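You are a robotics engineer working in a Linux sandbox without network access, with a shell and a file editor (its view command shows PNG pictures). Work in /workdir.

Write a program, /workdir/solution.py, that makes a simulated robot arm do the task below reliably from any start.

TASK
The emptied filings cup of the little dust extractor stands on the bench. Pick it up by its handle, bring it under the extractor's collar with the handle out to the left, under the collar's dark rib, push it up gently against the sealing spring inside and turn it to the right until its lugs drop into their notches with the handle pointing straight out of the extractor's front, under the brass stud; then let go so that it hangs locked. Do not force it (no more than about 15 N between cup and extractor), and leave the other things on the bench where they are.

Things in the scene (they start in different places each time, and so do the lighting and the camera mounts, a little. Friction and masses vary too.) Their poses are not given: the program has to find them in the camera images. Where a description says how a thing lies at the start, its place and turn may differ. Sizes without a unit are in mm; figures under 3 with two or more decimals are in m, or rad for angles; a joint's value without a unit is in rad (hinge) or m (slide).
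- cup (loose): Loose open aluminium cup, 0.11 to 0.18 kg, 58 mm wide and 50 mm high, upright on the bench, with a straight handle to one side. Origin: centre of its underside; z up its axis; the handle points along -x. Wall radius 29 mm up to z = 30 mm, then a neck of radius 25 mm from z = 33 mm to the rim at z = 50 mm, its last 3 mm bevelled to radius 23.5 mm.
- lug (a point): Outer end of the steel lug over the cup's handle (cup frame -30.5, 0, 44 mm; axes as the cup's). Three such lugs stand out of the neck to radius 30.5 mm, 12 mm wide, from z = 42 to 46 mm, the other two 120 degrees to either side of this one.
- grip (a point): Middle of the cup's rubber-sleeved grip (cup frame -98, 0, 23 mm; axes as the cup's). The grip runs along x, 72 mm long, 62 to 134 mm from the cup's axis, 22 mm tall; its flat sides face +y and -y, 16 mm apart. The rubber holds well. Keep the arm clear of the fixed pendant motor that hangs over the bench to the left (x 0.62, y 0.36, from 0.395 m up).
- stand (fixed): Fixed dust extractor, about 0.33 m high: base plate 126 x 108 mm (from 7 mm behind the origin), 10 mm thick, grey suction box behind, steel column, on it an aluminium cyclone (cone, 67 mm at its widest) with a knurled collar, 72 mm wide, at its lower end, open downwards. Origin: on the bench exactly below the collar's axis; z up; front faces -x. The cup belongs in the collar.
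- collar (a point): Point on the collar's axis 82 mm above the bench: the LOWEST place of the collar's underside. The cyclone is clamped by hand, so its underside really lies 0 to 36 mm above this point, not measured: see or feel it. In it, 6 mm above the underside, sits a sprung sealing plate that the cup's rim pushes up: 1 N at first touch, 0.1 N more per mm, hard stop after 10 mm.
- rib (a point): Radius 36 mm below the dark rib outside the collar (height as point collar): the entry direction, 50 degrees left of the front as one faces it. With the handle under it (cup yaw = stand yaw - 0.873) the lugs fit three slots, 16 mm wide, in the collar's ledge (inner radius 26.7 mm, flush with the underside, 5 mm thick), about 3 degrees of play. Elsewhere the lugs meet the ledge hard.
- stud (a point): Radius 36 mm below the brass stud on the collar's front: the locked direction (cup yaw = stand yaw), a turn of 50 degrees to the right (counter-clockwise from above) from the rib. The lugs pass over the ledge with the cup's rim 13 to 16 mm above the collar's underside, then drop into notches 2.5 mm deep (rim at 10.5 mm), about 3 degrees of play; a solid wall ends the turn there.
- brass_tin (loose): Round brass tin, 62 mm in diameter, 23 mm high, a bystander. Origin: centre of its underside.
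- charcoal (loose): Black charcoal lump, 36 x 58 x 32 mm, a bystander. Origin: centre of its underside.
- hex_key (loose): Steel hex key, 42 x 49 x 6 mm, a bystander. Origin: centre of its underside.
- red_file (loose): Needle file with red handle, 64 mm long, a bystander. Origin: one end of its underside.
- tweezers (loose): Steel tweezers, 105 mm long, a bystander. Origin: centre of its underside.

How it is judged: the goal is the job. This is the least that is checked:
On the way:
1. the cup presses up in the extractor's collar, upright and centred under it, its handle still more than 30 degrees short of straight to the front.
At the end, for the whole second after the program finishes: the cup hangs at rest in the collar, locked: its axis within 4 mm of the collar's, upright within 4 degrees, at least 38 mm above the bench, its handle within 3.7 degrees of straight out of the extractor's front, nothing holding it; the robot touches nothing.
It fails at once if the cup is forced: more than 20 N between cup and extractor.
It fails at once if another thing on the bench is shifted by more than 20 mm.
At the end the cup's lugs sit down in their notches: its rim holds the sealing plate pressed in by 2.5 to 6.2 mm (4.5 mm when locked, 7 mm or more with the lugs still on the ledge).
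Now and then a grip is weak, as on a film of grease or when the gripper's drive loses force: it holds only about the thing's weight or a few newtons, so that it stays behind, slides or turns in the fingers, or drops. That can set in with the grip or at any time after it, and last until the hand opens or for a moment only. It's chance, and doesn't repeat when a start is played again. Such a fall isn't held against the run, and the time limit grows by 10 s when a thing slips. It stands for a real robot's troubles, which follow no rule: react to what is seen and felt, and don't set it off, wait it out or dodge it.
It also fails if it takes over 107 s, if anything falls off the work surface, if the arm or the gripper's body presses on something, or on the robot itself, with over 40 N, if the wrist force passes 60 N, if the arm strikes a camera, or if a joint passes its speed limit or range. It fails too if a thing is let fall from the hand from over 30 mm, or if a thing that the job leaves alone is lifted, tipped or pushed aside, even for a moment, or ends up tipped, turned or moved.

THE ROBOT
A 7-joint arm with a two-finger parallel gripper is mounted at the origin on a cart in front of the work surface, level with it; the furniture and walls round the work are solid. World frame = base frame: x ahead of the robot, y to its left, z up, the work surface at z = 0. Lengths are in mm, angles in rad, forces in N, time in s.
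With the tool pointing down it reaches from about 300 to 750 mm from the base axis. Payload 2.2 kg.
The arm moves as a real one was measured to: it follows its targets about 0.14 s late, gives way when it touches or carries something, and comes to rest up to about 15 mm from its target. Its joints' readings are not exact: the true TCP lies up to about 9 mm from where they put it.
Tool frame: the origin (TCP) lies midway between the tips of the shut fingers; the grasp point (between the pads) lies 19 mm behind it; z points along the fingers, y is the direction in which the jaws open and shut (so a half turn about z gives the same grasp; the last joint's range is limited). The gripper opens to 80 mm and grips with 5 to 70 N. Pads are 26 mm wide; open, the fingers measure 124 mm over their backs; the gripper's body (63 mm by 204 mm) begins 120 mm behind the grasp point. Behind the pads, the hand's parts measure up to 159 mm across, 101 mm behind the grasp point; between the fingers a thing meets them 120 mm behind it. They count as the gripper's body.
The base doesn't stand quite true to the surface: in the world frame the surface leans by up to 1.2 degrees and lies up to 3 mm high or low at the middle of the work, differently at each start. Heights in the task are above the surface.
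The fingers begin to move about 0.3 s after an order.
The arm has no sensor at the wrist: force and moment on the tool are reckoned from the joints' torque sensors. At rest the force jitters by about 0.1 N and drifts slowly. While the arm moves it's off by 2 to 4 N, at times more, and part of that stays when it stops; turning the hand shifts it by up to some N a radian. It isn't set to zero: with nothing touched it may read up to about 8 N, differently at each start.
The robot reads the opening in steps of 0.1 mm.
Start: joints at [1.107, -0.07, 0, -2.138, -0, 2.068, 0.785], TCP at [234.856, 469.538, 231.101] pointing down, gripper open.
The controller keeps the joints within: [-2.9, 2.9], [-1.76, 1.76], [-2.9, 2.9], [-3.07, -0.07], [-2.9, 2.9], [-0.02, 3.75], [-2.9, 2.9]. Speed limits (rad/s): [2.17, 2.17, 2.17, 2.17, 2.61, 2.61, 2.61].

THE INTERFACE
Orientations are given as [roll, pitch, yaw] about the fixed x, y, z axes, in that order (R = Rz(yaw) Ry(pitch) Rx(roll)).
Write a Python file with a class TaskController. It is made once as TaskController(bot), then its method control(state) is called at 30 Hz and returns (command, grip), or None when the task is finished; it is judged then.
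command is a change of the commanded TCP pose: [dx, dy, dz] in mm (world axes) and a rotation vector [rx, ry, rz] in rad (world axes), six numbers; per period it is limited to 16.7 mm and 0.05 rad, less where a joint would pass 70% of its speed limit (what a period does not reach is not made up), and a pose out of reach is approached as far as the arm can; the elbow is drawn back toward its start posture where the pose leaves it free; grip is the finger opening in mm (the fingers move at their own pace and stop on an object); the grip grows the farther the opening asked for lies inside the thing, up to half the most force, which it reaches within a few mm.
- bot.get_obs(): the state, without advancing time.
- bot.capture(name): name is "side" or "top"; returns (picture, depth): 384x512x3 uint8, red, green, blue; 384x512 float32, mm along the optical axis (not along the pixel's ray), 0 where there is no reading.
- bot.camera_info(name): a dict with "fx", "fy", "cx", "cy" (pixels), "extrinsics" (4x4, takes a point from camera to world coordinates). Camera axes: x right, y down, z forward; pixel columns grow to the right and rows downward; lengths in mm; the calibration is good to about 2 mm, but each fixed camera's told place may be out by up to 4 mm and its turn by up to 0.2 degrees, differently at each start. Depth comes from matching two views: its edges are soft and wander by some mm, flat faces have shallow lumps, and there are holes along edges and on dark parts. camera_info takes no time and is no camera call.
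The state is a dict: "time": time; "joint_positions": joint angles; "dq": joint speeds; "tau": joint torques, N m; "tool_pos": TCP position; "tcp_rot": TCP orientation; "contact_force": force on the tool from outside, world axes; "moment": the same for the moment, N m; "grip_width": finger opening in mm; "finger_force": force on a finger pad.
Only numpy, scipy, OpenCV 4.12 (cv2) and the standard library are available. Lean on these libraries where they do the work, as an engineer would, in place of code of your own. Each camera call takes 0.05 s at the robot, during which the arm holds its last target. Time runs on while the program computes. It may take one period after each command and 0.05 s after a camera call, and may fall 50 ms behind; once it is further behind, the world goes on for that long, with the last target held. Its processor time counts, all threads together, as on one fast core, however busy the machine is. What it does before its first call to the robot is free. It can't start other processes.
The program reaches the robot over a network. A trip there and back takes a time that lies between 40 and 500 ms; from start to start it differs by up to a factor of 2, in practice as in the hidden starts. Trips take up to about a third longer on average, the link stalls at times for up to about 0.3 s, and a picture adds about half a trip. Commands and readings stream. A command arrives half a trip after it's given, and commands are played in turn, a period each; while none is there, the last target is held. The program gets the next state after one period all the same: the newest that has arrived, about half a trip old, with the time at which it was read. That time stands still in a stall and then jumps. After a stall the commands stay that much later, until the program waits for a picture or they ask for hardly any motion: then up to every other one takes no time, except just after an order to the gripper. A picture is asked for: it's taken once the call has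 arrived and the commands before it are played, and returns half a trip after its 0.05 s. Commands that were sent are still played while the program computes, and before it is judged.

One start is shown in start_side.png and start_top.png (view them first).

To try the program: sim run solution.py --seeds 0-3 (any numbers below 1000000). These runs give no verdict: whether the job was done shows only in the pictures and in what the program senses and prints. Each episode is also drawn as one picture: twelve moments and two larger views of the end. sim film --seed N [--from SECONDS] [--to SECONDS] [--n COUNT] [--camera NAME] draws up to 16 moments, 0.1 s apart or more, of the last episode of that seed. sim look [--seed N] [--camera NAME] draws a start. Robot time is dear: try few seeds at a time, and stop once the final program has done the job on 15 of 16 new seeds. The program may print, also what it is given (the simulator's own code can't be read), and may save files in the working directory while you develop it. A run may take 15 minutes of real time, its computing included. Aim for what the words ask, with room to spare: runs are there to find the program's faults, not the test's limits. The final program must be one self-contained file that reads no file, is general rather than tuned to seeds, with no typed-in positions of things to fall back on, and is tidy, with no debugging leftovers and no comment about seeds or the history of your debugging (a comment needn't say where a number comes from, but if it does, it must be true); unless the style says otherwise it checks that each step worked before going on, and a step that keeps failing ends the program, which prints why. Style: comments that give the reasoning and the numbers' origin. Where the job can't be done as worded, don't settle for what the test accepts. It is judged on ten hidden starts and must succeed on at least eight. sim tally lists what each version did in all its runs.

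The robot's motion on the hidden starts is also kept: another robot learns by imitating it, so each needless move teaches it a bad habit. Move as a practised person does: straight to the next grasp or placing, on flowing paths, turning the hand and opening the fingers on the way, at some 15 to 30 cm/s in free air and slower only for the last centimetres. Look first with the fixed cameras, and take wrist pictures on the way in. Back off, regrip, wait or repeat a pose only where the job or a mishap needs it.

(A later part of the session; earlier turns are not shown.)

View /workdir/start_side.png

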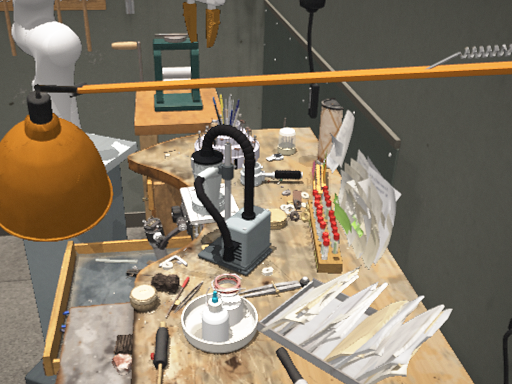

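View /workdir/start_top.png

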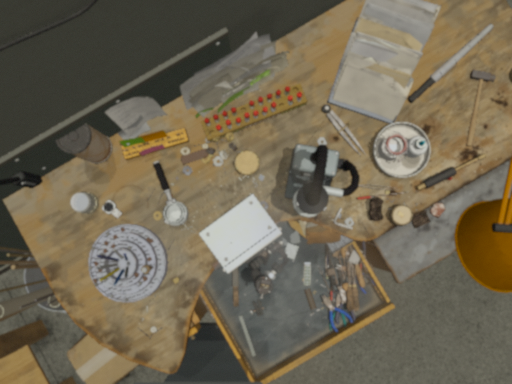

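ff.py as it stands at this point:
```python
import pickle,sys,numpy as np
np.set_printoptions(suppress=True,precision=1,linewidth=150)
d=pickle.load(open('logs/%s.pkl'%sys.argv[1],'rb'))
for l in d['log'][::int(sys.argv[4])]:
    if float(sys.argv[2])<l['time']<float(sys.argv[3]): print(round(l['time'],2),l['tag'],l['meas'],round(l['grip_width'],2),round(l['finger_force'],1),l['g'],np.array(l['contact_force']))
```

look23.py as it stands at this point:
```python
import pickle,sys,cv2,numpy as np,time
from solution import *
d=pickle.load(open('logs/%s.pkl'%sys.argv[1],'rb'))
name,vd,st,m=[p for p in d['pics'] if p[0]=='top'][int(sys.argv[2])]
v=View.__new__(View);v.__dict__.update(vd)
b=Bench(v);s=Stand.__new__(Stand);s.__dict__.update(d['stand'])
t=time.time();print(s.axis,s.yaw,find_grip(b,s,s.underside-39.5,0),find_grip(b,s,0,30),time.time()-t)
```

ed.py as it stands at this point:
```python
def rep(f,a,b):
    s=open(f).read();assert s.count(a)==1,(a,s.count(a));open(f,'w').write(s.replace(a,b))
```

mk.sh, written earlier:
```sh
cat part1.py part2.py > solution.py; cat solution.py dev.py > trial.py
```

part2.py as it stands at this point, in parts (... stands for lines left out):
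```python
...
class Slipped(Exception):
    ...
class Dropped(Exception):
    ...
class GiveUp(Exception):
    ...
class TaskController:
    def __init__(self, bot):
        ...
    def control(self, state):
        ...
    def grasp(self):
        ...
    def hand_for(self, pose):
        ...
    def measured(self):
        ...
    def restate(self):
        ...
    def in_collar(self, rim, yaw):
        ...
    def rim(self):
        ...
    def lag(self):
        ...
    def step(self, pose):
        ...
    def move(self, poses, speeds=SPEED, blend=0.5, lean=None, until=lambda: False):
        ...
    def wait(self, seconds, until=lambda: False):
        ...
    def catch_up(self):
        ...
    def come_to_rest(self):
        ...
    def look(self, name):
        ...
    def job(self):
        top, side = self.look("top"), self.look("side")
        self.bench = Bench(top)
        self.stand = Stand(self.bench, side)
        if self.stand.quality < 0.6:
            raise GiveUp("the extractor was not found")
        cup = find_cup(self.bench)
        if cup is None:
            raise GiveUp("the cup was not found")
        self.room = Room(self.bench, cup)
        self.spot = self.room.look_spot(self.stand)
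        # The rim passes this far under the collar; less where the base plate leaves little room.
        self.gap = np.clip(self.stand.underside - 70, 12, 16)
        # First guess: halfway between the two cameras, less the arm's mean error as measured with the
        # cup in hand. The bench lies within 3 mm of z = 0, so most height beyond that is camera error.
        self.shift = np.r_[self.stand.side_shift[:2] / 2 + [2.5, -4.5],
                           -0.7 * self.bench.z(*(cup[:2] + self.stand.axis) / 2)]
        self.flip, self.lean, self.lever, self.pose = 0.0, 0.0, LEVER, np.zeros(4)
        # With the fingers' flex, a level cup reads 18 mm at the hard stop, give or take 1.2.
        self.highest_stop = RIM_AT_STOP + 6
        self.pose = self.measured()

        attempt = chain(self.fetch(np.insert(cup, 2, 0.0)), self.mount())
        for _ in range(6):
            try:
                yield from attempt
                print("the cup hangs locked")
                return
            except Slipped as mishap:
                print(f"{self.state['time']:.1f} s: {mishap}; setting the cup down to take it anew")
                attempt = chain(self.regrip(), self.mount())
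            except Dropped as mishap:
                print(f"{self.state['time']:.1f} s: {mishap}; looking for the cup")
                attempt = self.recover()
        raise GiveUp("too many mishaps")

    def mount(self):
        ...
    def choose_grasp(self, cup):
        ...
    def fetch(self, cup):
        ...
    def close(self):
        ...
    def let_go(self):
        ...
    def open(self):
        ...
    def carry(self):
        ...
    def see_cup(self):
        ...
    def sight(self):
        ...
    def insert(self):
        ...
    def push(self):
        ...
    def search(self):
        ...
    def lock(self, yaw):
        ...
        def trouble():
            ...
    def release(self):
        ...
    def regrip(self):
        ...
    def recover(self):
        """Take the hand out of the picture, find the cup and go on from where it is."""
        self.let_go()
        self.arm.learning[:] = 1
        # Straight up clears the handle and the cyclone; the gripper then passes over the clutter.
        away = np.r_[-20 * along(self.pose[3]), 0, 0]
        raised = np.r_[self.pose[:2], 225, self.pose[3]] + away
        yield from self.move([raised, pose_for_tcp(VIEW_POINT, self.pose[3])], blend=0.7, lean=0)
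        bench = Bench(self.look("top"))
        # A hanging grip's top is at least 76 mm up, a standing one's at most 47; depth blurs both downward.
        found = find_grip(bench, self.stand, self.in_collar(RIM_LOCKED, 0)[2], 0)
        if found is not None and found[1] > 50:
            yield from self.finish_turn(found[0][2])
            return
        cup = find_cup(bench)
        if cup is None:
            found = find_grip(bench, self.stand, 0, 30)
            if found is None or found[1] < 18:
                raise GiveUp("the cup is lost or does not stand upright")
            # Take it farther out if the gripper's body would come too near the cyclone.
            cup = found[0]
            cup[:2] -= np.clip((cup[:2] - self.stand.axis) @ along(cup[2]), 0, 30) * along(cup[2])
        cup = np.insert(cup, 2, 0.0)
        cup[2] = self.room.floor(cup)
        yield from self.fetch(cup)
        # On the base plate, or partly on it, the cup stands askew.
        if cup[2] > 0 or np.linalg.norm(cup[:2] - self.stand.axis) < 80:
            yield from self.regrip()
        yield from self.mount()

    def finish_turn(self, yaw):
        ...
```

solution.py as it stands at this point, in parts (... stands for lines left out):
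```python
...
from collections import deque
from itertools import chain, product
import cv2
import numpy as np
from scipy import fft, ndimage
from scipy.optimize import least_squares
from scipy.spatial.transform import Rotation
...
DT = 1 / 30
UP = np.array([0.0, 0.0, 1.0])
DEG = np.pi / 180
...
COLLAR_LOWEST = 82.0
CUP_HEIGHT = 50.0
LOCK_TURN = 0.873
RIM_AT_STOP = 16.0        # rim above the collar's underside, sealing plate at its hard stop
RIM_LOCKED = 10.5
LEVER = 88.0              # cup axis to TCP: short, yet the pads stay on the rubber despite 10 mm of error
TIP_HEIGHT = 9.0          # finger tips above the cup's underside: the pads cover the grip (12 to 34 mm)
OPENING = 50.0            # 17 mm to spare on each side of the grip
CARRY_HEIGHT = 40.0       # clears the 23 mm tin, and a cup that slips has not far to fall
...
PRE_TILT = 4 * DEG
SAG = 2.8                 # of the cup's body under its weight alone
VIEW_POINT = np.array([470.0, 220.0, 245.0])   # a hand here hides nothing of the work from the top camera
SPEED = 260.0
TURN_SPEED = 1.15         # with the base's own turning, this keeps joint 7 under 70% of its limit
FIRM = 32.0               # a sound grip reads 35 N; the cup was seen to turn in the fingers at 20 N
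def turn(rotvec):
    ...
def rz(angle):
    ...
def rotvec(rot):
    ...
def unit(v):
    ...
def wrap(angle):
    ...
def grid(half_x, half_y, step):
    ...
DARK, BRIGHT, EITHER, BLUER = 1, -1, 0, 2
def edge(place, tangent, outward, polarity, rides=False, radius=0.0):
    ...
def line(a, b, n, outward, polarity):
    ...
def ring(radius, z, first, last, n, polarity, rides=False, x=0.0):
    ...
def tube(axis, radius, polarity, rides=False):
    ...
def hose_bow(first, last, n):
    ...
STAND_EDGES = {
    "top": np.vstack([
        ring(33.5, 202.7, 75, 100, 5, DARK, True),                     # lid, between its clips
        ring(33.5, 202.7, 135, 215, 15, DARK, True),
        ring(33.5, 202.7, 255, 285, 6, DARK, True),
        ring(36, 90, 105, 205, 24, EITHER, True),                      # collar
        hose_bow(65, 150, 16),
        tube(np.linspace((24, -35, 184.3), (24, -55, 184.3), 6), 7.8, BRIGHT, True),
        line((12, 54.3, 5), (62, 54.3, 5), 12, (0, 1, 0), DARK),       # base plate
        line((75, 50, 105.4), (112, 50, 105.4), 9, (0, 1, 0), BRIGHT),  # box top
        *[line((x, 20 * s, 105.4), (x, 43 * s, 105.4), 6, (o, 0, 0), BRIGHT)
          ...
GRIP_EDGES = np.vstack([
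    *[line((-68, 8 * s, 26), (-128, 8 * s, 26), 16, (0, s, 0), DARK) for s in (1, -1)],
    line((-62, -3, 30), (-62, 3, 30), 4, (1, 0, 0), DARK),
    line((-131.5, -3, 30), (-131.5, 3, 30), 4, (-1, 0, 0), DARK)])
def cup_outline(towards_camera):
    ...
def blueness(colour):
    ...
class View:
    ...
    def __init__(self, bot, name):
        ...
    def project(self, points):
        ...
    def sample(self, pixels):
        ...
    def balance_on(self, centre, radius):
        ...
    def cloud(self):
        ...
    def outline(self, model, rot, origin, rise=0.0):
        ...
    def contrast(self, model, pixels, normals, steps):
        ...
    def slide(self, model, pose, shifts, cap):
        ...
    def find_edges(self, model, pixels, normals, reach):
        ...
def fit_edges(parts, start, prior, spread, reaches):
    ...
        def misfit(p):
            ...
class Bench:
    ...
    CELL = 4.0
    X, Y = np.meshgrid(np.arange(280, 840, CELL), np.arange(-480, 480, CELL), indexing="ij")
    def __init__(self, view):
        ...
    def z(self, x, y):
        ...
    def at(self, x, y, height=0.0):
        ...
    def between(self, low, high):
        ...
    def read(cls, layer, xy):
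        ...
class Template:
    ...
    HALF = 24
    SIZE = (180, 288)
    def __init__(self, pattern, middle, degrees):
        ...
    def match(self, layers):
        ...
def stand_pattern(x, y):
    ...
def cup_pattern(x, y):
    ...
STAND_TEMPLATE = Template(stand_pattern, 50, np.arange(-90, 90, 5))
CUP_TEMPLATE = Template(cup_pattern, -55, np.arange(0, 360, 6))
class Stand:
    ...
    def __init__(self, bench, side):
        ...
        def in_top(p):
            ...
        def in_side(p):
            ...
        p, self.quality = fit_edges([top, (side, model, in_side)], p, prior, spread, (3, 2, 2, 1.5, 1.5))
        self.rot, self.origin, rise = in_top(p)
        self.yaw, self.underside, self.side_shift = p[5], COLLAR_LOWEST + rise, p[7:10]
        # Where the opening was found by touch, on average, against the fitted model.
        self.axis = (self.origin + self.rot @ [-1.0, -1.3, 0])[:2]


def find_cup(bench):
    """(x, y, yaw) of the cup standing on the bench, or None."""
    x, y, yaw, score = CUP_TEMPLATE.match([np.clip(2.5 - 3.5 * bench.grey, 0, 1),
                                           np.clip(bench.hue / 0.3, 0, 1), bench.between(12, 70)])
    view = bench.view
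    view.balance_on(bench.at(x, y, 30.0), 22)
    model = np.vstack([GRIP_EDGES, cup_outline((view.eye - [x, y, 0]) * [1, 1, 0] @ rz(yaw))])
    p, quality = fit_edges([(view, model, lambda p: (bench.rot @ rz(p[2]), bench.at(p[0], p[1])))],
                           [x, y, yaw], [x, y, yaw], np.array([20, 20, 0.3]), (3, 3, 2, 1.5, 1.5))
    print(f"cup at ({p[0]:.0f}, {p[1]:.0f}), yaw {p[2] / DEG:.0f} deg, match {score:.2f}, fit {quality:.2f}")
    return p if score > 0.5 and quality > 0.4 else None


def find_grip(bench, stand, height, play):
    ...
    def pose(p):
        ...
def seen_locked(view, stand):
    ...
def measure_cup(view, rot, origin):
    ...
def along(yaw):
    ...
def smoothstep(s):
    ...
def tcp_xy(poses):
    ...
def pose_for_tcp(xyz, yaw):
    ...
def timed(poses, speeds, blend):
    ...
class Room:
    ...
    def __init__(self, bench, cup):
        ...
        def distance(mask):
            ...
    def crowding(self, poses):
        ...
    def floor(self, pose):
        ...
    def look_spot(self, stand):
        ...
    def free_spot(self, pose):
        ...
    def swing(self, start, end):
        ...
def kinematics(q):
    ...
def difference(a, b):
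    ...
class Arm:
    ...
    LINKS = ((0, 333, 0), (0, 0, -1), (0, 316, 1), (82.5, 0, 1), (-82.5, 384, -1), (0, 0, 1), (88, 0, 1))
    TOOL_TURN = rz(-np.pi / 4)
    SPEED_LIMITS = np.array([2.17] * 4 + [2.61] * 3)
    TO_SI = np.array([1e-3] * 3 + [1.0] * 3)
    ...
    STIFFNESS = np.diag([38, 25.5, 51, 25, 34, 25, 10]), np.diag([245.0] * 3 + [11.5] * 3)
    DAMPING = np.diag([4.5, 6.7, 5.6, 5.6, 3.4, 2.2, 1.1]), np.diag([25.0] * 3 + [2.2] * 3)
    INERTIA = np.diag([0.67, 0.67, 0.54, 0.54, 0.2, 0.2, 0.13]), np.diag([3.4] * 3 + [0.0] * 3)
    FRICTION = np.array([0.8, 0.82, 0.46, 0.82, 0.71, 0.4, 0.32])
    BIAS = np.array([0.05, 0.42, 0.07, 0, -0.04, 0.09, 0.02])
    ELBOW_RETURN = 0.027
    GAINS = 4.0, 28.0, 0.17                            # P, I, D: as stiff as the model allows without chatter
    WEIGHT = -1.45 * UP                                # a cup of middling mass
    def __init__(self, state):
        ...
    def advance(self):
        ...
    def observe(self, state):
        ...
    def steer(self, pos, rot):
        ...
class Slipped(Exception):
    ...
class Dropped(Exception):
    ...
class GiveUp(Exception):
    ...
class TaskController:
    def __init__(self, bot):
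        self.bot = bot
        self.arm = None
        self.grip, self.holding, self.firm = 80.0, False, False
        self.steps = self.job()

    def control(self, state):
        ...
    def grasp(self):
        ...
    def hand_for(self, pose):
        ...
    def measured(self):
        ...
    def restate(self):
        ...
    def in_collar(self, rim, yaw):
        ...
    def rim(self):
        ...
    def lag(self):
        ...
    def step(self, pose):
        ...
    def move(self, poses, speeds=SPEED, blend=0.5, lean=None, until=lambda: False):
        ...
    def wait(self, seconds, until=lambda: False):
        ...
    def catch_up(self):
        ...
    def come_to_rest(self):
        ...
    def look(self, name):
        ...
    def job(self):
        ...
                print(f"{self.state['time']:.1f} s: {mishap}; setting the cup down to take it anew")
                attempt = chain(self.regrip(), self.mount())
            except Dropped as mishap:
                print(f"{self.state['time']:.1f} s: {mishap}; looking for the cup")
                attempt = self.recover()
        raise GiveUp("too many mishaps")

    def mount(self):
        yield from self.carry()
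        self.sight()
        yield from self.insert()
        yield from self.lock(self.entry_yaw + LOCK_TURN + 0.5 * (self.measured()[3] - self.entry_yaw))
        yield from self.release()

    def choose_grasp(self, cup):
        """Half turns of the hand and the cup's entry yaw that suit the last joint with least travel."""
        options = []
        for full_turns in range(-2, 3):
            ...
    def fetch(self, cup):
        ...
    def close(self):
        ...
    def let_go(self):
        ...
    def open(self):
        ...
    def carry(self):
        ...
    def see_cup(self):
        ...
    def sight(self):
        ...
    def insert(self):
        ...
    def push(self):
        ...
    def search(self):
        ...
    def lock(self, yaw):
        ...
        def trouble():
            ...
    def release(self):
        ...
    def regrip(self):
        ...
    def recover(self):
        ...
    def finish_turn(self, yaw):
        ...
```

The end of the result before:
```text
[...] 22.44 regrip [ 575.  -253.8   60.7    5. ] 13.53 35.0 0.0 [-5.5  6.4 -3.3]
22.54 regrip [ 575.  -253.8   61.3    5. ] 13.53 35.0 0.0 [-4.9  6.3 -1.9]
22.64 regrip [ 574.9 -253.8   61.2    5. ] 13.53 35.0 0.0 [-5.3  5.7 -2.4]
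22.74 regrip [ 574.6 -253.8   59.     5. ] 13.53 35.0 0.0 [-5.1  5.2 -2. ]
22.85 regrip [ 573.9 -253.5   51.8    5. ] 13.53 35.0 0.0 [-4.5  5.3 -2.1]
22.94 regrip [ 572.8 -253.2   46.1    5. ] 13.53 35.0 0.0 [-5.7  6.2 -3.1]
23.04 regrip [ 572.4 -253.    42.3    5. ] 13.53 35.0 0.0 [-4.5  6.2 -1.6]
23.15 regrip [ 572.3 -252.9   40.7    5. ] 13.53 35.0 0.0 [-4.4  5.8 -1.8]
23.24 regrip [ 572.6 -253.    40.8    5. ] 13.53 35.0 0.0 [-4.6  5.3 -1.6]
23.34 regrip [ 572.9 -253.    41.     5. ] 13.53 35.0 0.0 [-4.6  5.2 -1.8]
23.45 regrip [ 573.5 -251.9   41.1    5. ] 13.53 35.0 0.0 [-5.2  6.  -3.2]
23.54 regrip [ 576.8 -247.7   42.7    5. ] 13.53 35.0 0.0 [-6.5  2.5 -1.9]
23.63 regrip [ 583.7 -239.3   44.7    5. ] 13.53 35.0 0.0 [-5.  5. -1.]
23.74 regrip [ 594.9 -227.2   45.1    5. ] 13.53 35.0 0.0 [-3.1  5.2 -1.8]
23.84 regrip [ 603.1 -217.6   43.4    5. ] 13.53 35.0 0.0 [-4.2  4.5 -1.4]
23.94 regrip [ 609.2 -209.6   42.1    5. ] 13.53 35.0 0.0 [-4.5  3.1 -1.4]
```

```bash
cd /workdir; python ff.py 2887 8.03 8.3 1; echo; python ff.py 2969 8.3 8.5 1; echo;  python ff.py 2969 22.15 22.4 1
cat > dips.py <<'E'
import pickle,glob,numpy as np,os
for f in sorted(glob.glob('logs/*.pkl'),key=os.path.getmtime):
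    try:L=pickle.load(open(f,'rb'))['log']
    except Exception: continue
    out=[];i=1
    while i<len(L):
        if L[i-1]['finger_force']>34 and L[i]['finger_force']<34 and L[i].get('g',0)==0 and all(l['finger_force']>34 for l in L[max(i-3,0):i]):
            j=i
            while j<len(L) and L[j]['finger_force']<34 and L[j].get('g',0)==0:j+=1
            out.append((round(L[i]['time'],1),L[i].get('tag'),round(L[min(j,len(L)-1)]['time']-L[i]['time'],2),round(min(l['finger_force'] for l in L[i:j]),1),round(L[i-1]['grip_width'],2),round(L[min(j+2,len(L)-1)]['grip_width'],2)));i=j
        i+=1
    print(f,out)
E
python dips.py
```

```text
8.04 insert [ 634.3 -177.8   42.5    5. ] 13.84 34.9 0.0 [-5.   5.  -0.6]
8.07 insert [ 634.3 -177.8   42.5    5. ] 13.84 34.9 0.0 [-5.   5.  -0.8]
8.11 insert [ 634.3 -177.8   42.5    5. ] 13.84 34.9 0.0 [-4.9  5.1 -0.9]
8.14 regrip [ 634.3 -177.9   42.6    5. ] 13.84 26.2 0.0 [-5.2  5.4 -0.1]
8.18 regrip [ 634.5 -178.    42.8    5. ] 14.64 16.0 0.0 [-5.1  4.6  0. ]
8.21 regrip [ 634.7 -177.8   42.9    5. ] 13.53 35.0 0.0 [-5.7  5.5 -4.8]
8.25 regrip [ 634.3 -177.3   42.4    5. ] 13.53 35.0 0.0 [-4.9  5.  -0.1]
8.28 regrip [ 634.3 -177.4   42.4    5. ] 13.53 35.0 0.0 [-3.8  4.6 -1.7]

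8.31 insert [ 630.9 -183.4   42.1    5. ] 13.84 34.9 0.0 [-4.   7.4 -2.3]
8.34 insert [ 628.9 -185.9   41.6    5. ] 13.84 34.9 0.0 [-4.1  6.9 -0.8]
8.38 regrip [ 626.4 -188.8   41.2    5. ] 14.24 19.6 0.0 [-2.9  6.  -3.4]
8.41 regrip [ 623.7 -192.1   41.     5. ] 15.05 12.0 0.0 [-4.6  4.4 -1.7]
8.44 regrip [ 620.7 -195.5   41.     5. ] 13.53 35.0 0.0 [-2.8  6.8 -5.6]
8.47 regrip [ 617.3 -198.5   40.6    5. ] 13.53 35.0 0.0 [-4.1  6.1 -0.8]

22.23 push [ 575.  -253.9   58.5    5. ] 13.53 35.0 0.0 [-6.4  4.3 -1.2]
22.27 regrip [ 575.2 -254.    59.2    5. ] 14.64 16.0 0.0 [-5.9  4.9 -2.2]
22.31 regrip [ 575.3 -254.    59.8    5. ] 13.53 35.0 0.0 [-5.7  6.7 -5.9]
22.33 regrip [ 575.  -253.9   59.7    5. ] 13.53 35.0 0.0 [-5.9  6.8 -3.3]
22.38 regrip [ 575.1 -253.9   60.2    5. ] 13.53 35.0 0.0 [-5.   6.3 -3.5]
logs/1632.pkl []
logs/1722.pkl []
logs/1727.pkl []
logs/1724.pkl []
logs/1730.pkl []
logs/1755.pkl []
logs/1758.pkl []
logs/1944.pkl []
logs/1946.pkl []
logs/1947.pkl []
logs/1980.pkl []
logs/1983.pkl []
logs/1949.pkl [(5.7, 'carry', 0.63, 9.2, 13.94, 15.25)]
logs/2135.pkl []
logs/2133.pkl []
logs/2132.pkl []
logs/2131.pkl []
logs/2167.pkl []
logs/2164.pkl [(5.2, 'regrip', 0.58, 7.2, 13.63, 15.35)]
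logs/2188.pkl []
logs/2170.pkl [(10.9, 'insert', 1.25, 20.1, 13.84, 13.53)]
logs/2442.pkl []
logs/2441.pkl []
logs/2439.pkl []
logs/2443.pkl [(5.5, 'regrip', 0.69, 2.3, 13.84, 1.31)]
logs/2561.pkl []
logs/2582.pkl []
logs/2603.pkl [(5.4, 'regrip', 0.57, 3.7, 13.84, 15.65)]
logs/2628.pkl [(9.4, 'regrip', 1.27, 0.0, 13.84, 1.52)]
logs/2649.pkl [(12.4, 'lock', 4.59, 6.6, 13.94, 15.45)]
logs/2670.pkl []
logs/2887.pkl [(8.1, 'regrip', 0.07, 16.0, 13.84, 13.53), (9.4, 'regrip', 0.23, 0.0, 13.53, 30.0)]
logs/2910.pkl [(6.8, 'regrip', 1.27, 0.0, 13.94, 1.31), (14.2, 'regrip', 0.34, 7.5, 14.04, 13.53)]
logs/2933.pkl []
logs/2969.pkl [(8.4, 'regrip', 0.07, 12.0, 13.84, 13.53), (9.3, 'regrip', 1.28, 0.0, 13.53, 1.52), (22.3, 'regrip', 0.03, 16.0, 13.53, 13.53)]
```

```bash
cd /workdir; sim run f23.py --seeds 23
```

```text
seed 23: ran (39.86 s, 0.83 s of it while the program computed)
  peaks (forces smoothed over 0.04 s; joint_speed as a share of its limit): {'wrist_N': 4.16, 'joint_speed': 0.49}
  printed:
    cup at (682, -31), yaw 302 deg, match 0.73, fit 0.96
    cup seen [-0.6 -2.  -3.5] mm from its expected place, fit 1.00
    9.3 s: the grip lost its force; setting the cup down to take it anew
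    10.6 s: the fingers are empty; looking for the cup
    cup at (523, -57), yaw 99 deg, match 0.53, fit 0.45
    cup seen [15.3 -1.3 -2.9] mm from its expected place, fit 0.09
    21.2 s: the grip lost its force; setting the cup down to take it anew
    cup seen [ 8.2 -0.3 -4.1] mm from its expected place, fit 0.14
    cup seen [ 15.6  30.1 -62. ] mm from its expected place, fit 0.25
    27.8 s: the cup does not hang level; setting the cup down to take it anew
    cup seen [ -3.   23.1 -17.5] mm from its expected place, fit 0.23
    cup seen [ 19.6  18.4 -66.7] mm from its expected place, fit 0.30
    33.0 s: the cup does not hang level; setting the cup down to take it anew
    cup seen [  2.   16.4 -17.8] mm from its expected place, fit 0.20
    cup seen [ 16.5  26.  -62.1] mm from its expected place, fit 0.27
    38.3 s: the cup does not hang level; setting the cup down to take it anew
    giving up: too many mishaps
    logs/3065.pkl cpu [0.0016 0.0284 0.3745] delay 0.092
    fault at 8.916699999999999
seed 23 drawn, picture: /workdir/pics/film_58_23.png
1 run
```

View /workdir/pics/film_58_23.png

```bash
cd /workdir; python look23.py 3065 2; python ff.py 3065 15 23 6
```

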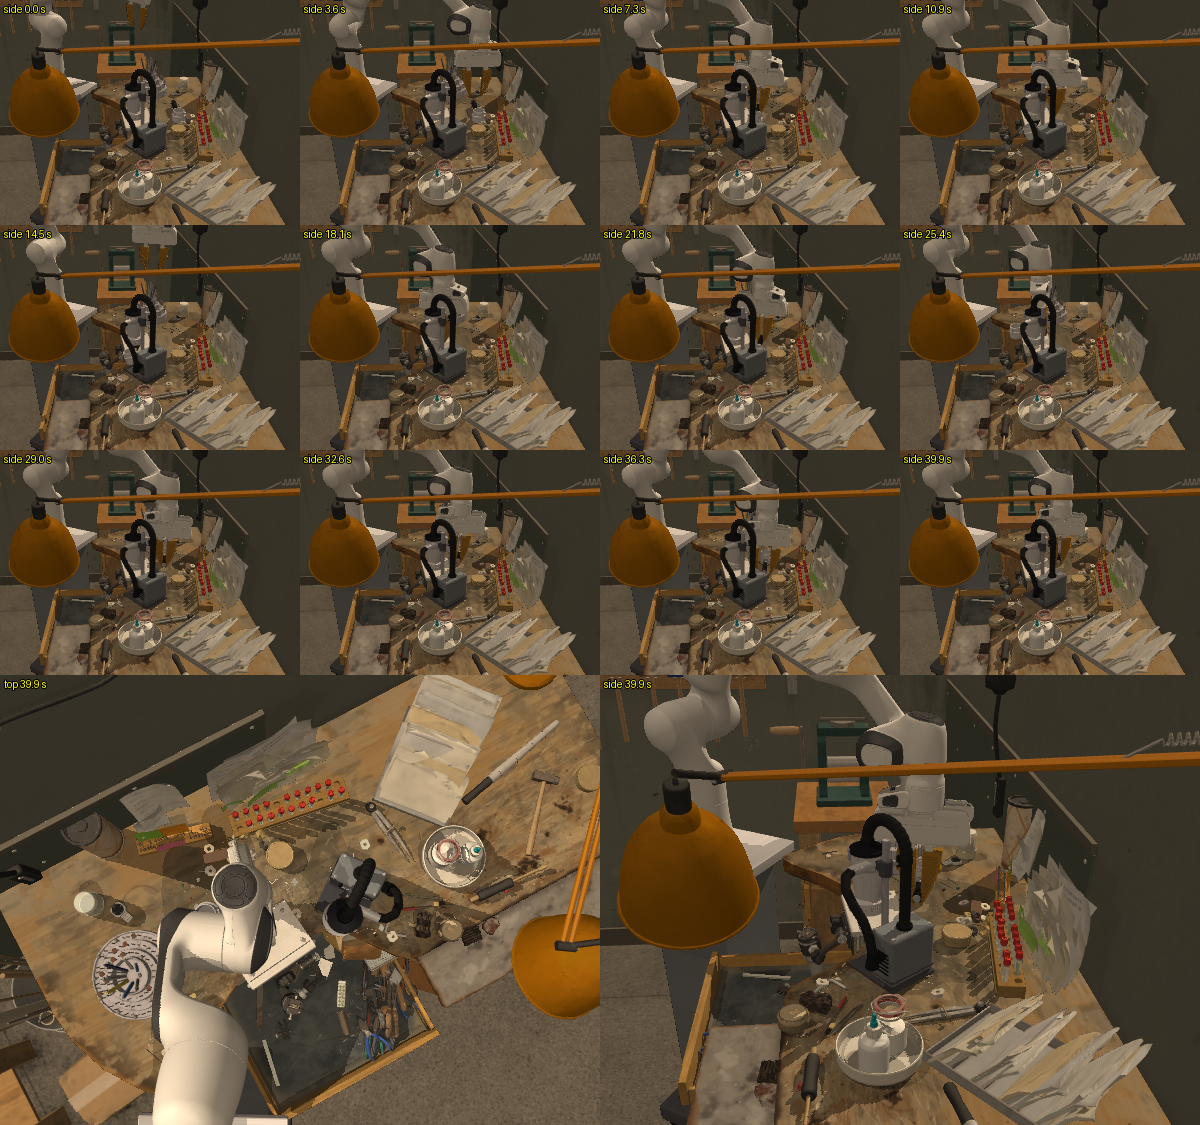

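```text
[ 573.57018686 -253.90504817] -0.4023226574709117 (array([ 574.01995015, -252.54551061,   -1.2123883 ]), np.float64(40.895900561844066)) (array([ 558.54882823, -247.61262483,   -1.35886439]), np.float64(40.881968787446866)) 0.7876124382019043
15.07 fetch [488.4  91.7 236.1   1.8] 49.99 0.0 50.0 [-5.2  4.5 -0.5]
15.27 fetch [502.5  42.2 226.2   1.8] 49.99 0.0 50.0 [-4.5  6.5  1.5]
15.47 fetch [512.2  -5.3 201.5   1.8] 49.99 0.0 50.0 [-4.1  5.1  0.3]
15.67 fetch [520.  -35.9 164.2   1.7] 49.99 0.0 50.0 [-3.6  3.9  1.8]
15.87 fetch [520.6 -50.4 112.4   1.7] 49.99 0.0 50.0 [-4.7  4.6 -0.7]
16.06 fetch [520.8 -54.9  66.    1.7] 49.99 0.0 50.0 [-3.1  5.  -1.7]
16.27 fetch [522.3 -57.3  30.9   1.7] 49.99 0.0 50.0 [-3.5  4.5 -0.4]
16.47 fetch [522.2 -57.9  16.4   1.7] 49.99 0.0 50.0 [-3.6  5.8 -0.9]
16.68 close [522.1 -57.6  13.6   1.7] 49.99 0.0 0.0 [-3.8  4.6 -1.2]
16.87 close [522.1 -57.3  13.3   1.7] 49.99 0.0 0.0 [-3.7  4.3 -1. ]
17.07 close [522.3 -57.1  13.2   1.7] 49.99 0.0 0.0 [-3.6  4.4 -0.5]
17.27 close [522.8 -57.3  13.4   1.7] 35.96 0.0 0.0 [-3.7  5.  -0.6]
17.47 regrip [524.1 -57.2  14.3   1.7] 17.57 34.6 0.0 [-4.2  4.6  0.8]
17.67 regrip [524.5 -57.2  14.4   1.7] 17.57 34.6 0.0 [-4.1  5.5  0.4]
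17.87 regrip [524.7 -57.1  18.1   1.7] 17.57 34.8 0.0 [-7.   3.8 -3.8]
18.07 regrip [537.8 -42.7  35.1   1.7] 17.57 34.8 0.0 [-4.9  2.5 -1.1]
18.27 regrip [557.3 -14.5  33.6   1.7] 17.57 34.8 0.0 [-3.   6.6 -1.8]
18.47 regrip [576.7   7.1  28.4   1.7] 17.57 34.8 0.0 [-4.9  3.  -2. ]
18.66 regrip [591.9  26.5  28.3   1.7] 17.57 34.8 0.0 [-2.   5.3 -1.3]
18.88 regrip [593.9  27.9  19.7   1.7] 17.68 34.7 0.0 [-4.2  4.5 -0.4]
19.07 regrip [593.7  28.3  11.5   1.7] 17.47 34.3 0.0 [-4.3  5.7  2.5]
19.27 regrip [594.1  28.7   7.6   1.7] 17.17 34.1 0.0 [-3.1  4.6  3.6]
19.47 open [594.7  28.8   7.7   1.7] 17.17 34.1 50.0 [-4.   4.5  3.4]
19.67 open [594.7  28.8   7.7   1.7] 17.17 34.1 50.0 [-3.6  4.4  3.3]
19.87 open [594.2  28.8   7.4   1.7] 22.02 0.0 50.0 [-3.4  4.3  1.1]
20.33 close [590.7  29.1   5.    1.7] 49.99 0.0 0.0 [-5.2  4.8 -1. ]
20.53 close [590.5  29.1   4.9   1.7] 49.99 0.0 0.0 [-5.1  4.6 -0.1]
20.73 close [589.8  29.2   4.4   1.7] 41.51 0.0 0.0 [-6.6  4.3  0.5]
20.93 close [589.3  29.2   4.1   1.7] 21.82 0.1 0.0 [-5.8  4.9  1.2]
21.13 carry [590.8  29.4  -0.    1.7] 14.44 36.1 0.0 [-0.8  6.5 -0.2]
21.34 regrip [592.5  29.6   0.4   1.7] 15.05 18.3 0.0 [-2.   7.   1.5]
21.53 regrip [593.   29.6   0.7   1.7] 14.95 18.3 0.0 [-1.7  7.2  1.1]
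21.73 regrip [596.2  29.4   4.1   1.7] 14.64 18.3 0.0 [-2.2  4.7 -0.1]
21.94 open [596.3  29.4   4.6   1.7] 14.64 18.3 50.0 [-1.4  4.3 -0.8]
22.13 open [596.1  29.3   4.6   1.7] 14.64 18.3 50.0 [-1.2  4.4 -0.6]
22.32 open [593.7  29.5   4.    1.7] 24.64 0.0 50.0 [-4.1  6.7 -1.5]
22.84 close [591.9  29.4   3.    1.7] 49.99 0.0 0.0 [-4.9  5.3 -0.6]
```

```bash
cd /workdir; cat > e2.py <<'E'
from ed import rep
rep('part1.py','def find_cup(bench):','def find_cup(bench, least_fit):')
rep('part1.py','score > 0.5 and quality > 0.4','score > 0.5 and quality > least_fit')
rep('part2.py','find_cup(self.bench)','find_cup(self.bench, 0.5)')
rep('part2.py','        cup = find_cup(bench)\n','        cup = find_cup(bench, 0.7)                     # a grip with no body in sight fits about half the model\n')
E
python e2.py; sh mk.sh; cat trial.py fault.py > f23.py; echo "FAULT=('insert',1.0,1.0,30,False)" >> f23.py; sim run f23.py --seeds 23
```

```text
seed 23: ran (36.39 s, 0.79 s of it while the program computed)
  peaks (forces smoothed over 0.04 s; joint_speed as a share of its limit): {'wrist_N': 6.43, 'joint_speed': 0.42}
  printed:
    cup at (682, -31), yaw 302 deg, match 0.73, fit 0.96
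    cup seen [-0.5 -2.  -4.2] mm from its expected place, fit 1.00
    9.4 s: the grip lost its force; setting the cup down to take it anew
    10.7 s: the fingers are empty; looking for the cup
    cup at (602, 283), yaw 79 deg, match 0.46, fit 0.42
    cup seen [ 4.7 -2.8 -0.9] mm from its expected place, fit 1.00
    cup seen [ 4.2 -2.9 -1.4] mm from its expected place, fit 1.00
    stopped with the rim at 17.3 mm
    lowered: rim at 8.2 mm, hand held up by 4.8 mm
    grip seen -0.3 mm from its locked height, fit 0.58
    the cup hangs locked
    logs/3135.pkl cpu [0.0024 0.0068 0.8569] delay 0.092
    fault at 9.0083
seed 23 drawn, picture: /workdir/pics/film_59_23.png
1 run
```

```bash
cd /workdir; cat > e3.py <<'E'
from ed import rep
rep('part1.py','print(f"cup at (','print(f"best match for the cup at (')
rep('part1.py','''    print(f"best match for the cup at ({p[0]:.0f}, {p[1]:.0f}), yaw {p[2] / DEG:.0f} deg, match {score:.2f}, fit {quality:.2f}")''','''    print(f"likeliest cup: ({p[0]:.0f}, {p[1]:.0f}), yaw {p[2] / DEG:.0f} deg, match {score:.2f}, fit {quality:.2f}")''')
rep('part2.py','''        self.arm = None
''','''        self.arm = None                                # built from the first state
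''')
rep('part2.py','''    def mount(self):
        yield from self.carry()
        self.sight()
        yield from self.insert()
''','''    def mount(self):
        yield from self.carry()
        self.sight()
        yield from self.insert()
        # If the slots have twisted the hand, half of that is put down to an error in the entry yaw.
''')
E
python e3.py; sh mk.sh; python -m pyflakes solution.py 2>&1 | head; python - <<'E'
import ast,re,collections
s=open('solution.py').read();t=ast.parse(s)
names=[n.name for n in ast.walk(t) if isinstance(n,(ast.FunctionDef,ast.ClassDef))]+[n.id for n in ast.walk(t) if isinstance(n,ast.Name) and isinstance(n.ctx,ast.Store)]+[n.attr for n in ast.walk(t) if isinstance(n,ast.Attribute) and isinstance(n.ctx,ast.Store)]+['deque','chain','product','fft','ndimage']
print([n for n in set(names) if len(re.findall(r'\b'+n+r'\b',s))<2]); print(max(map(len,s.splitlines())),len(s.splitlines()))
E
sim run solution.py --seeds 100-103
```

```text
['control', 'TaskController']
120 1087
seed 100: ran (19.31 s, 0.34 s of it while the program computed)
  peaks (forces smoothed over 0.04 s; joint_speed as a share of its limit): {'wrist_N': 6.5, 'joint_speed': 0.39}
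  printed:
    likeliest cup: (639, 36), yaw 294 deg, match 0.76, fit 0.95
    cup seen [ 0.7  1.2 -3. ] mm from its expected place, fit 1.00
    stopped with the rim at 17.1 mm
    lowered: rim at 8.8 mm, hand held up by 5.4 mm
    grip seen -1.1 mm from its locked height, fit 0.88
    the cup hangs locked
seed 101: ran (55.91 s, 0.47 s of it while the program computed)
  peaks (forces smoothed over 0.04 s; joint_speed as a share of its limit): {'wrist_N': 3.34, 'joint_speed': 0.41}
  printed:
    likeliest cup: (646, 79), yaw 284 deg, match 0.76, fit 1.00
    cup seen [ 1.7 -0.8 -4.3] mm from its expected place, fit 0.86
    12.2 s: the hand rises beyond the hard stop; setting the cup down to take it anew
    cup seen [ 2.4  1.6 -3.5] mm from its expected place, fit 0.86
    18.8 s: the grip lost its force; setting the cup down to take it anew
    cup seen [ 1.1  1.  -3.8] mm from its expected place, fit 0.86
    21.2 s: the grip lost its force; setting the cup down to take it anew
    cup seen [ 1.3  0.1 -4.1] mm from its expected place, fit 0.89
    cup seen [ 1.7 -3.7 -3.1] mm from its expected place, fit 0.77
    29.9 s: the hand rises beyond the hard stop; setting the cup down to take it anew
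    cup seen [ 2.9  2.6 -2.5] mm from its expected place, fit 0.86
    cup seen [ 1.7 -2.2 -3.8] mm from its expected place, fit 0.80
    42.3 s: the hand rises beyond the hard stop; setting the cup down to take it anew
    cup seen [ 2.   3.  -5.3] mm from its expected place, fit 0.89
    cup seen [ 1.  -1.1 -5.6] mm from its expected place, fit 0.84
    54.5 s: the hand rises beyond the hard stop; setting the cup down to take it anew
    giving up: too many mishaps
seed 102: ran (23.41 s, 0.3 s of it while the program computed)
  peaks (forces smoothed over 0.04 s; joint_speed as a share of its limit): {'wrist_N': 6.11, 'joint_speed': 0.48}
  printed:
    likeliest cup: (657, 139), yaw 115 deg, match 0.81, fit 0.98
    cup seen [ 2.7  6.9 -6.4] mm from its expected place, fit 0.98
    stopped with the rim at 4.7 mm
    stopped with the rim at 18.5 mm
    lowered: rim at 10.0 mm, hand held up by 5.3 mm
    grip seen -0.6 mm from its locked height, fit 1.00
    the cup hangs locked
seed 103: ran (20.75 s, 0.41 s of it while the program computed)
  peaks (forces smoothed over 0.04 s; joint_speed as a share of its limit): {'wrist_N': 6.77, 'joint_speed': 0.45}
  printed:
    likeliest cup: (646, -42), yaw 266 deg, match 0.81, fit 1.00
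    cup seen [ 3.4  0.1 -6.9] mm from its expected place, fit 0.98
    stopped with the rim at 17.3 mm
    lowered: rim at 8.6 mm, hand held up by 5.0 mm
    grip seen +0.8 mm from its locked height, fit 1.00
    the cup hangs locked
seed 100 drawn, picture: /workdir/pics/film_63_100.png
seed 101 drawn, picture: /workdir/pics/film_63_101.png
seed 102 drawn, picture: /workdir/pics/film_63_102.png
seed 103 drawn, picture: /workdir/pics/film_63_103.png
4 run
```

```bash
cd /workdir; cp trial.py f101.py; cat >> f101.py <<'E'
_T4=TaskController
class TaskController(_T4):
    def push(s):
        s.highest_stop=33
        r=yield from super().push()
        return r
E
sim run f101.py --seeds 101; cat sp3.py; cat prof.py
```

View /workdir/pics/film_63_101.png

```text
seed 101: ran (25.52 s, 0.34 s of it while the program computed)
  peaks (forces smoothed over 0.04 s; joint_speed as a share of its limit): {'wrist_N': 5.77, 'joint_speed': 0.42}
  printed:
    likeliest cup: (646, 79), yaw 284 deg, match 0.76, fit 1.00
    cup seen [  0.3  -0.6 -12.3] mm from its expected place, fit 0.80
    7.5 s: the cup does not hang level; setting the cup down to take it anew
    cup seen [ 4.1  1.7 -3.6] mm from its expected place, fit 0.89
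    cup seen [ 2.  -1.1 -6.9] mm from its expected place, fit 0.80
    stopped with the rim at 30.8 mm
    lowered: rim at 20.6 mm, hand held up by 3.7 mm
    grip seen -2.8 mm from its locked height, fit 1.00
    the cup hangs locked
    logs/3264.pkl cpu [0.0024 0.0121 0.3607] delay 0.125
seed 101 drawn, picture: /workdir/pics/film_64_101.png
1 run
import pickle,sys
from tv import over
from solution import *
T=[]
for f in sys.argv[1:]:
    o=pickle.load(open('logs/%s.pkl'%f,'rb'));S=o['stand'];V=[]
    for n,d,st,m in o['pics']:
        v=View.__new__(View);v.__dict__.update(d);V.append((v,m))
    b=Bench(V[0][0]);T.append(over(V[0][0],STAND_EDGES['top'],(S['rot'],S['origin'],S['underside']-82),40,5))
    for v,m in V[2:]:
        if v.name!='top' or m[2]>100:continue
        R=b.rot@rz(m[3]);og=b.at(*m[:3]);e,q=measure_cup(v,R,og)
        T.append(over(v,cup_outline((v.eye-og)*[1,1,0]@R),(R,og+e*[1,1,0]),25,8))
while len(T)%5:T.append(T[0]*0)
cv2.imwrite('t.png',np.vstack([np.hstack(T[i:i+5]) for i in range(0,len(T),5)]))
from plot import *
out=[]
for f in sys.argv[1:]:
    o=pickle.load(open('logs/%s.pkl'%f,'rb'));L=[l for l in o['log'] if l['tag'] in('push','lock','search')];S=o['stand'];c=np.r_[S['origin'][:2],S['underside']-50]
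    a=np.full((400,600,3),255,'u1');m=np.array([l['meas'] for l in L]);y=np.array([l['yl'] for l in L]);z=m[:,2]-c[2]
    fx=lambda z:(z+16)*14;fy=lambda v:200-v*20
    for g in range(-15,30,5):cv2.line(a,(int(fx(g)),0),(int(fx(g)),400),(200,)*3);cv2.putText(a,str(g),(int(fx(g)),395),0,.4,0)
    for g in range(-8,10,2):cv2.line(a,(0,int(fy(g))),(600,int(fy(g))),(200,)*3 if g else 0)
    k=np.array([l['tag']=='push' for l in L])
    for v,col,kk in((-y[:,2],(255,200,200),k|~k),(-y[:,2],(255,0,0),k),(m[:,0]-c[0],(0,0,255),k),(m[:,1]-c[1],(0,160,0),k),((np.degrees(m[:,3]-S['yaw'])+230)%360-180,(200,0,200),k)):
        cv2.polylines(a,[np.c_[fx(z),fy(v)][kk].astype('i4')],False,col,1,cv2.LINE_AA)
    cv2.putText(a,f,(5,20),0,.7,0);out.append(a)
while len(out)%3:out.append(out[0]*0)
cv2.imwrite('p.png',np.vstack([np.hstack(out[i:i+3]) for i in range(0,len(out),3)]))
```

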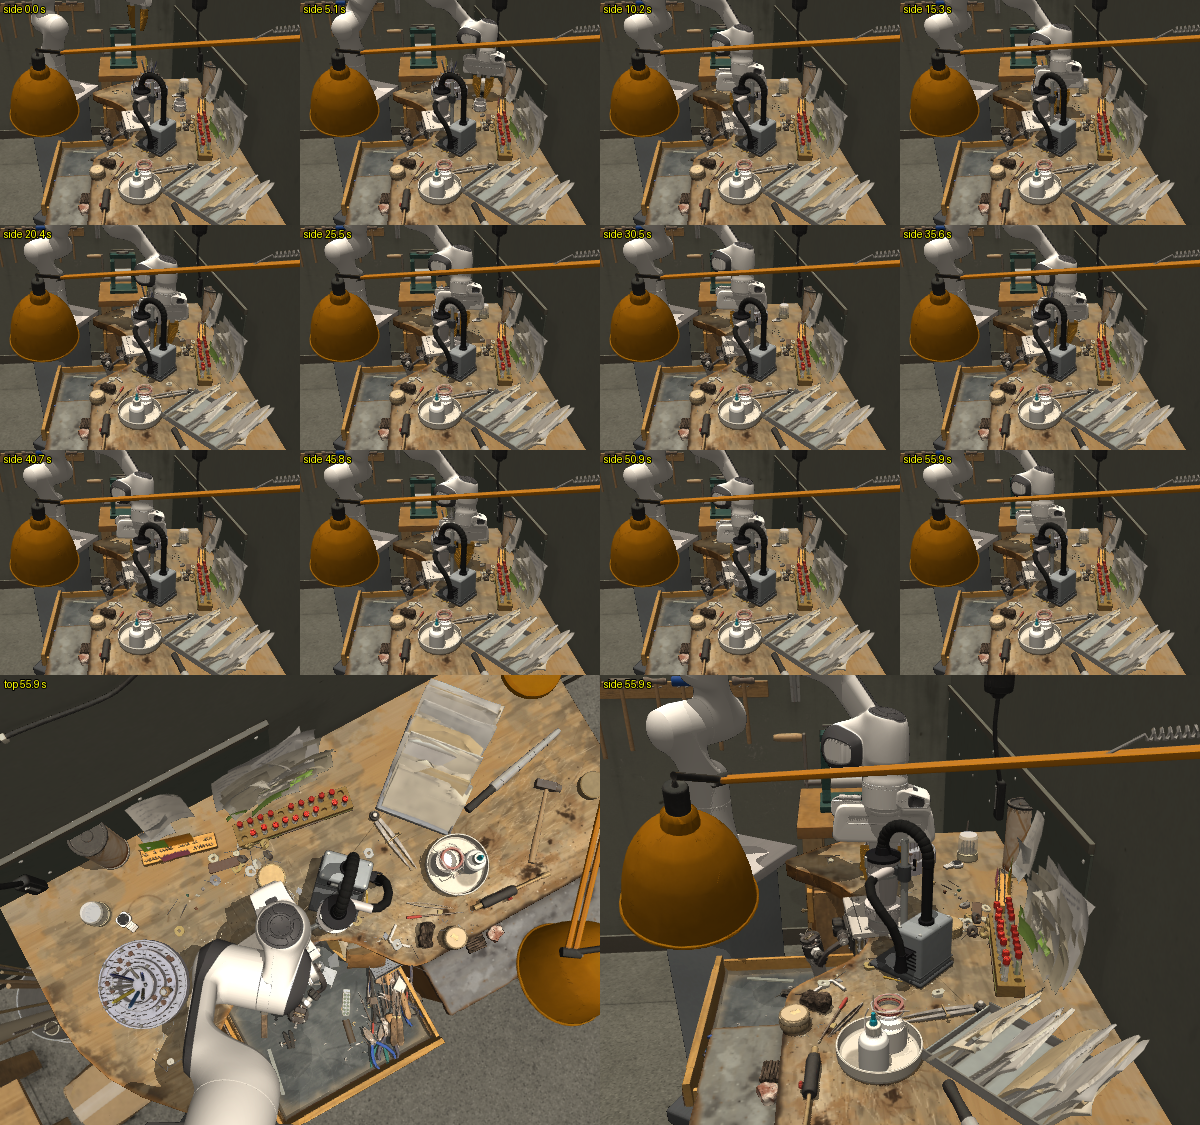

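```bash
cd /workdir; python prof.py 3264 3135 2933; python - <<'E'
import pickle,numpy as np,glob,os
np.set_printoptions(suppress=True,precision=3,linewidth=150)
for f in sorted(glob.glob('logs/*.pkl'),key=os.path.getmtime)[-22:]:
    o=pickle.load(open(f,'rb'));S=o['stand'];p=o['plane']
    P=[l for l in o['log'] if l['tag']=='push']
    print(f,round(S['quality'],2),S['origin'].round(1),round(S['underside'],1),S['side_shift'].round(1),p,round(p@[*S['origin'][:2],1],1),S['rot'][:2,2],P and round(P[-1]['meas'][2]+50-S['underside'],1))
E
python sp3.py 3264
```

View /workdir/p.png

View /workdir/t.png

```text
logs/2131.pkl 0.88 [ 595.6 -242.    -4.4] 106.4 [-1.1 -3.6  1.6] [ 0.004 -0.011 -9.749] -4.6 [-0.006  0.009] 18.6
logs/2167.pkl 0.91 [ 589.9 -231.6    2.4] 105.5 [ 0.7  2.7 -1.6] [-0.    -0.012  0.161] 2.9 [0.    0.011] 17.0
logs/2164.pkl 0.9 [ 575.8 -239.3   -1.4] 103.6 [-0.2  1.3 -3.6] [0.004 0.017 2.55 ] 0.7 [-0.003 -0.015] 19.5
logs/2188.pkl 0.86 [ 587.9 -257.8   -6.6] 118.5 [-4.9 -1.1 10.3] [  0.017   0.003 -15.692] -6.4 [-0.016 -0.004] 17.6
logs/2170.pkl 0.88 [ 619.8 -263.4   -1. ] 91.1 [-0.9 -3.2 -2.5] [ 0.007  0.014 -2.028] -1.6 [-0.008 -0.013] 29.7
logs/2442.pkl 0.88 [ 595.6 -242.    -4.4] 106.4 [-1.1 -3.6  1.6] [ 0.004 -0.011 -9.749] -4.6 [-0.006  0.009] 17.6
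logs/2441.pkl 0.9 [ 641.9 -201.7   -0.4] 86.0 [-3.4  1.1  2.6] [-0.009  0.002  3.727] -2.2 [ 0.007 -0.003] 18.7
logs/2439.pkl 0.87 [ 629.8 -229.6    0.5] 117.1 [ 2.6 -0.9 -4.2] [-0.006 -0.004  4.372] 1.7 [0.004 0.003] 17.3
logs/2443.pkl 0.88 [ 619.8 -263.4   -1. ] 91.1 [-0.9 -3.2 -2.5] [ 0.007  0.014 -2.028] -1.6 [-0.008 -0.013] 16.3
logs/2561.pkl 0.79 [ 624.7 -249.6    1.4] 98.3 [ 1.7  4.7 -3.9] [ 0.012 -0.014 -6.965] 3.9 [-0.012  0.016] 17.1
logs/2582.pkl 0.85 [ 634.5 -225.2    4.5] 105.7 [-8.5 -0.3 -5.5] [-0.014 -0.008 11.489] 4.7 [0.013 0.009] 18.6
logs/2603.pkl 0.9 [ 603.2 -240.9    1.8] 99.9 [-1.5  2.6 -0.5] [-0.004 -0.005  3.553] 2.4 [0.005 0.004] 18.9
logs/2628.pkl 0.89 [ 575.  -253.1   -5.4] 108.2 [-6.4  5.1  7.2] [  0.011  -0.012 -16.772] -7.4 [-0.01   0.009] -14.9
logs/2649.pkl 0.93 [ 615.7 -217.4    1.3] 103.8 [ 1.3 -8.  -7. ] [ 0.015  0.018 -0.207] 5.1 [-0.013 -0.015] 18.5
logs/2670.pkl 0.87 [ 625.9 -235.6    4.4] 82.6 [ 1.5  8.4 -2.3] [-0.015 -0.009 10.233] 2.7 [0.013 0.009] 18.0
logs/2887.pkl 0.89 [ 575.  -253.1   -5.4] 108.2 [-6.4  5.1  7.2] [  0.011  -0.012 -16.772] -7.4 [-0.01   0.009] 17.3
logs/2910.pkl 0.91 [ 604.8 -246.6   -9.9] 113.3 [-0.5  0.3  3.1] [  0.002  -0.007 -13.676] -10.7 [-0.002  0.007] 19.5
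logs/2933.pkl 0.88 [ 607.  -267.7   -5.8] 117.3 [-3.9  9.2  4.3] [  0.011   0.004 -13.726] -8.1 [-0.013 -0.007] 19.2
logs/2969.pkl 0.89 [ 575.  -253.1   -5.4] 108.2 [-6.4  5.1  7.2] [  0.011  -0.012 -16.772] -7.4 [-0.01   0.009] 16.9
logs/3065.pkl 0.89 [ 575.  -253.1   -5.4] 108.2 [-6.4  5.1  7.2] [  0.011  -0.012 -16.772] -7.4 [-0.01   0.009] -14.9
logs/3135.pkl 0.89 [ 575.  -253.1   -5.4] 108.2 [-6.4  5.1  7.2] [  0.011  -0.012 -16.772] -7.4 [-0.01   0.009] 17.2
logs/3264.pkl 0.82 [ 595.  -231.4   -3.6] 80.1 [-2.1 -1.7 14.2] [-0.012 -0.006 -0.923] -6.5 [0.004 0.004] 30.7
```

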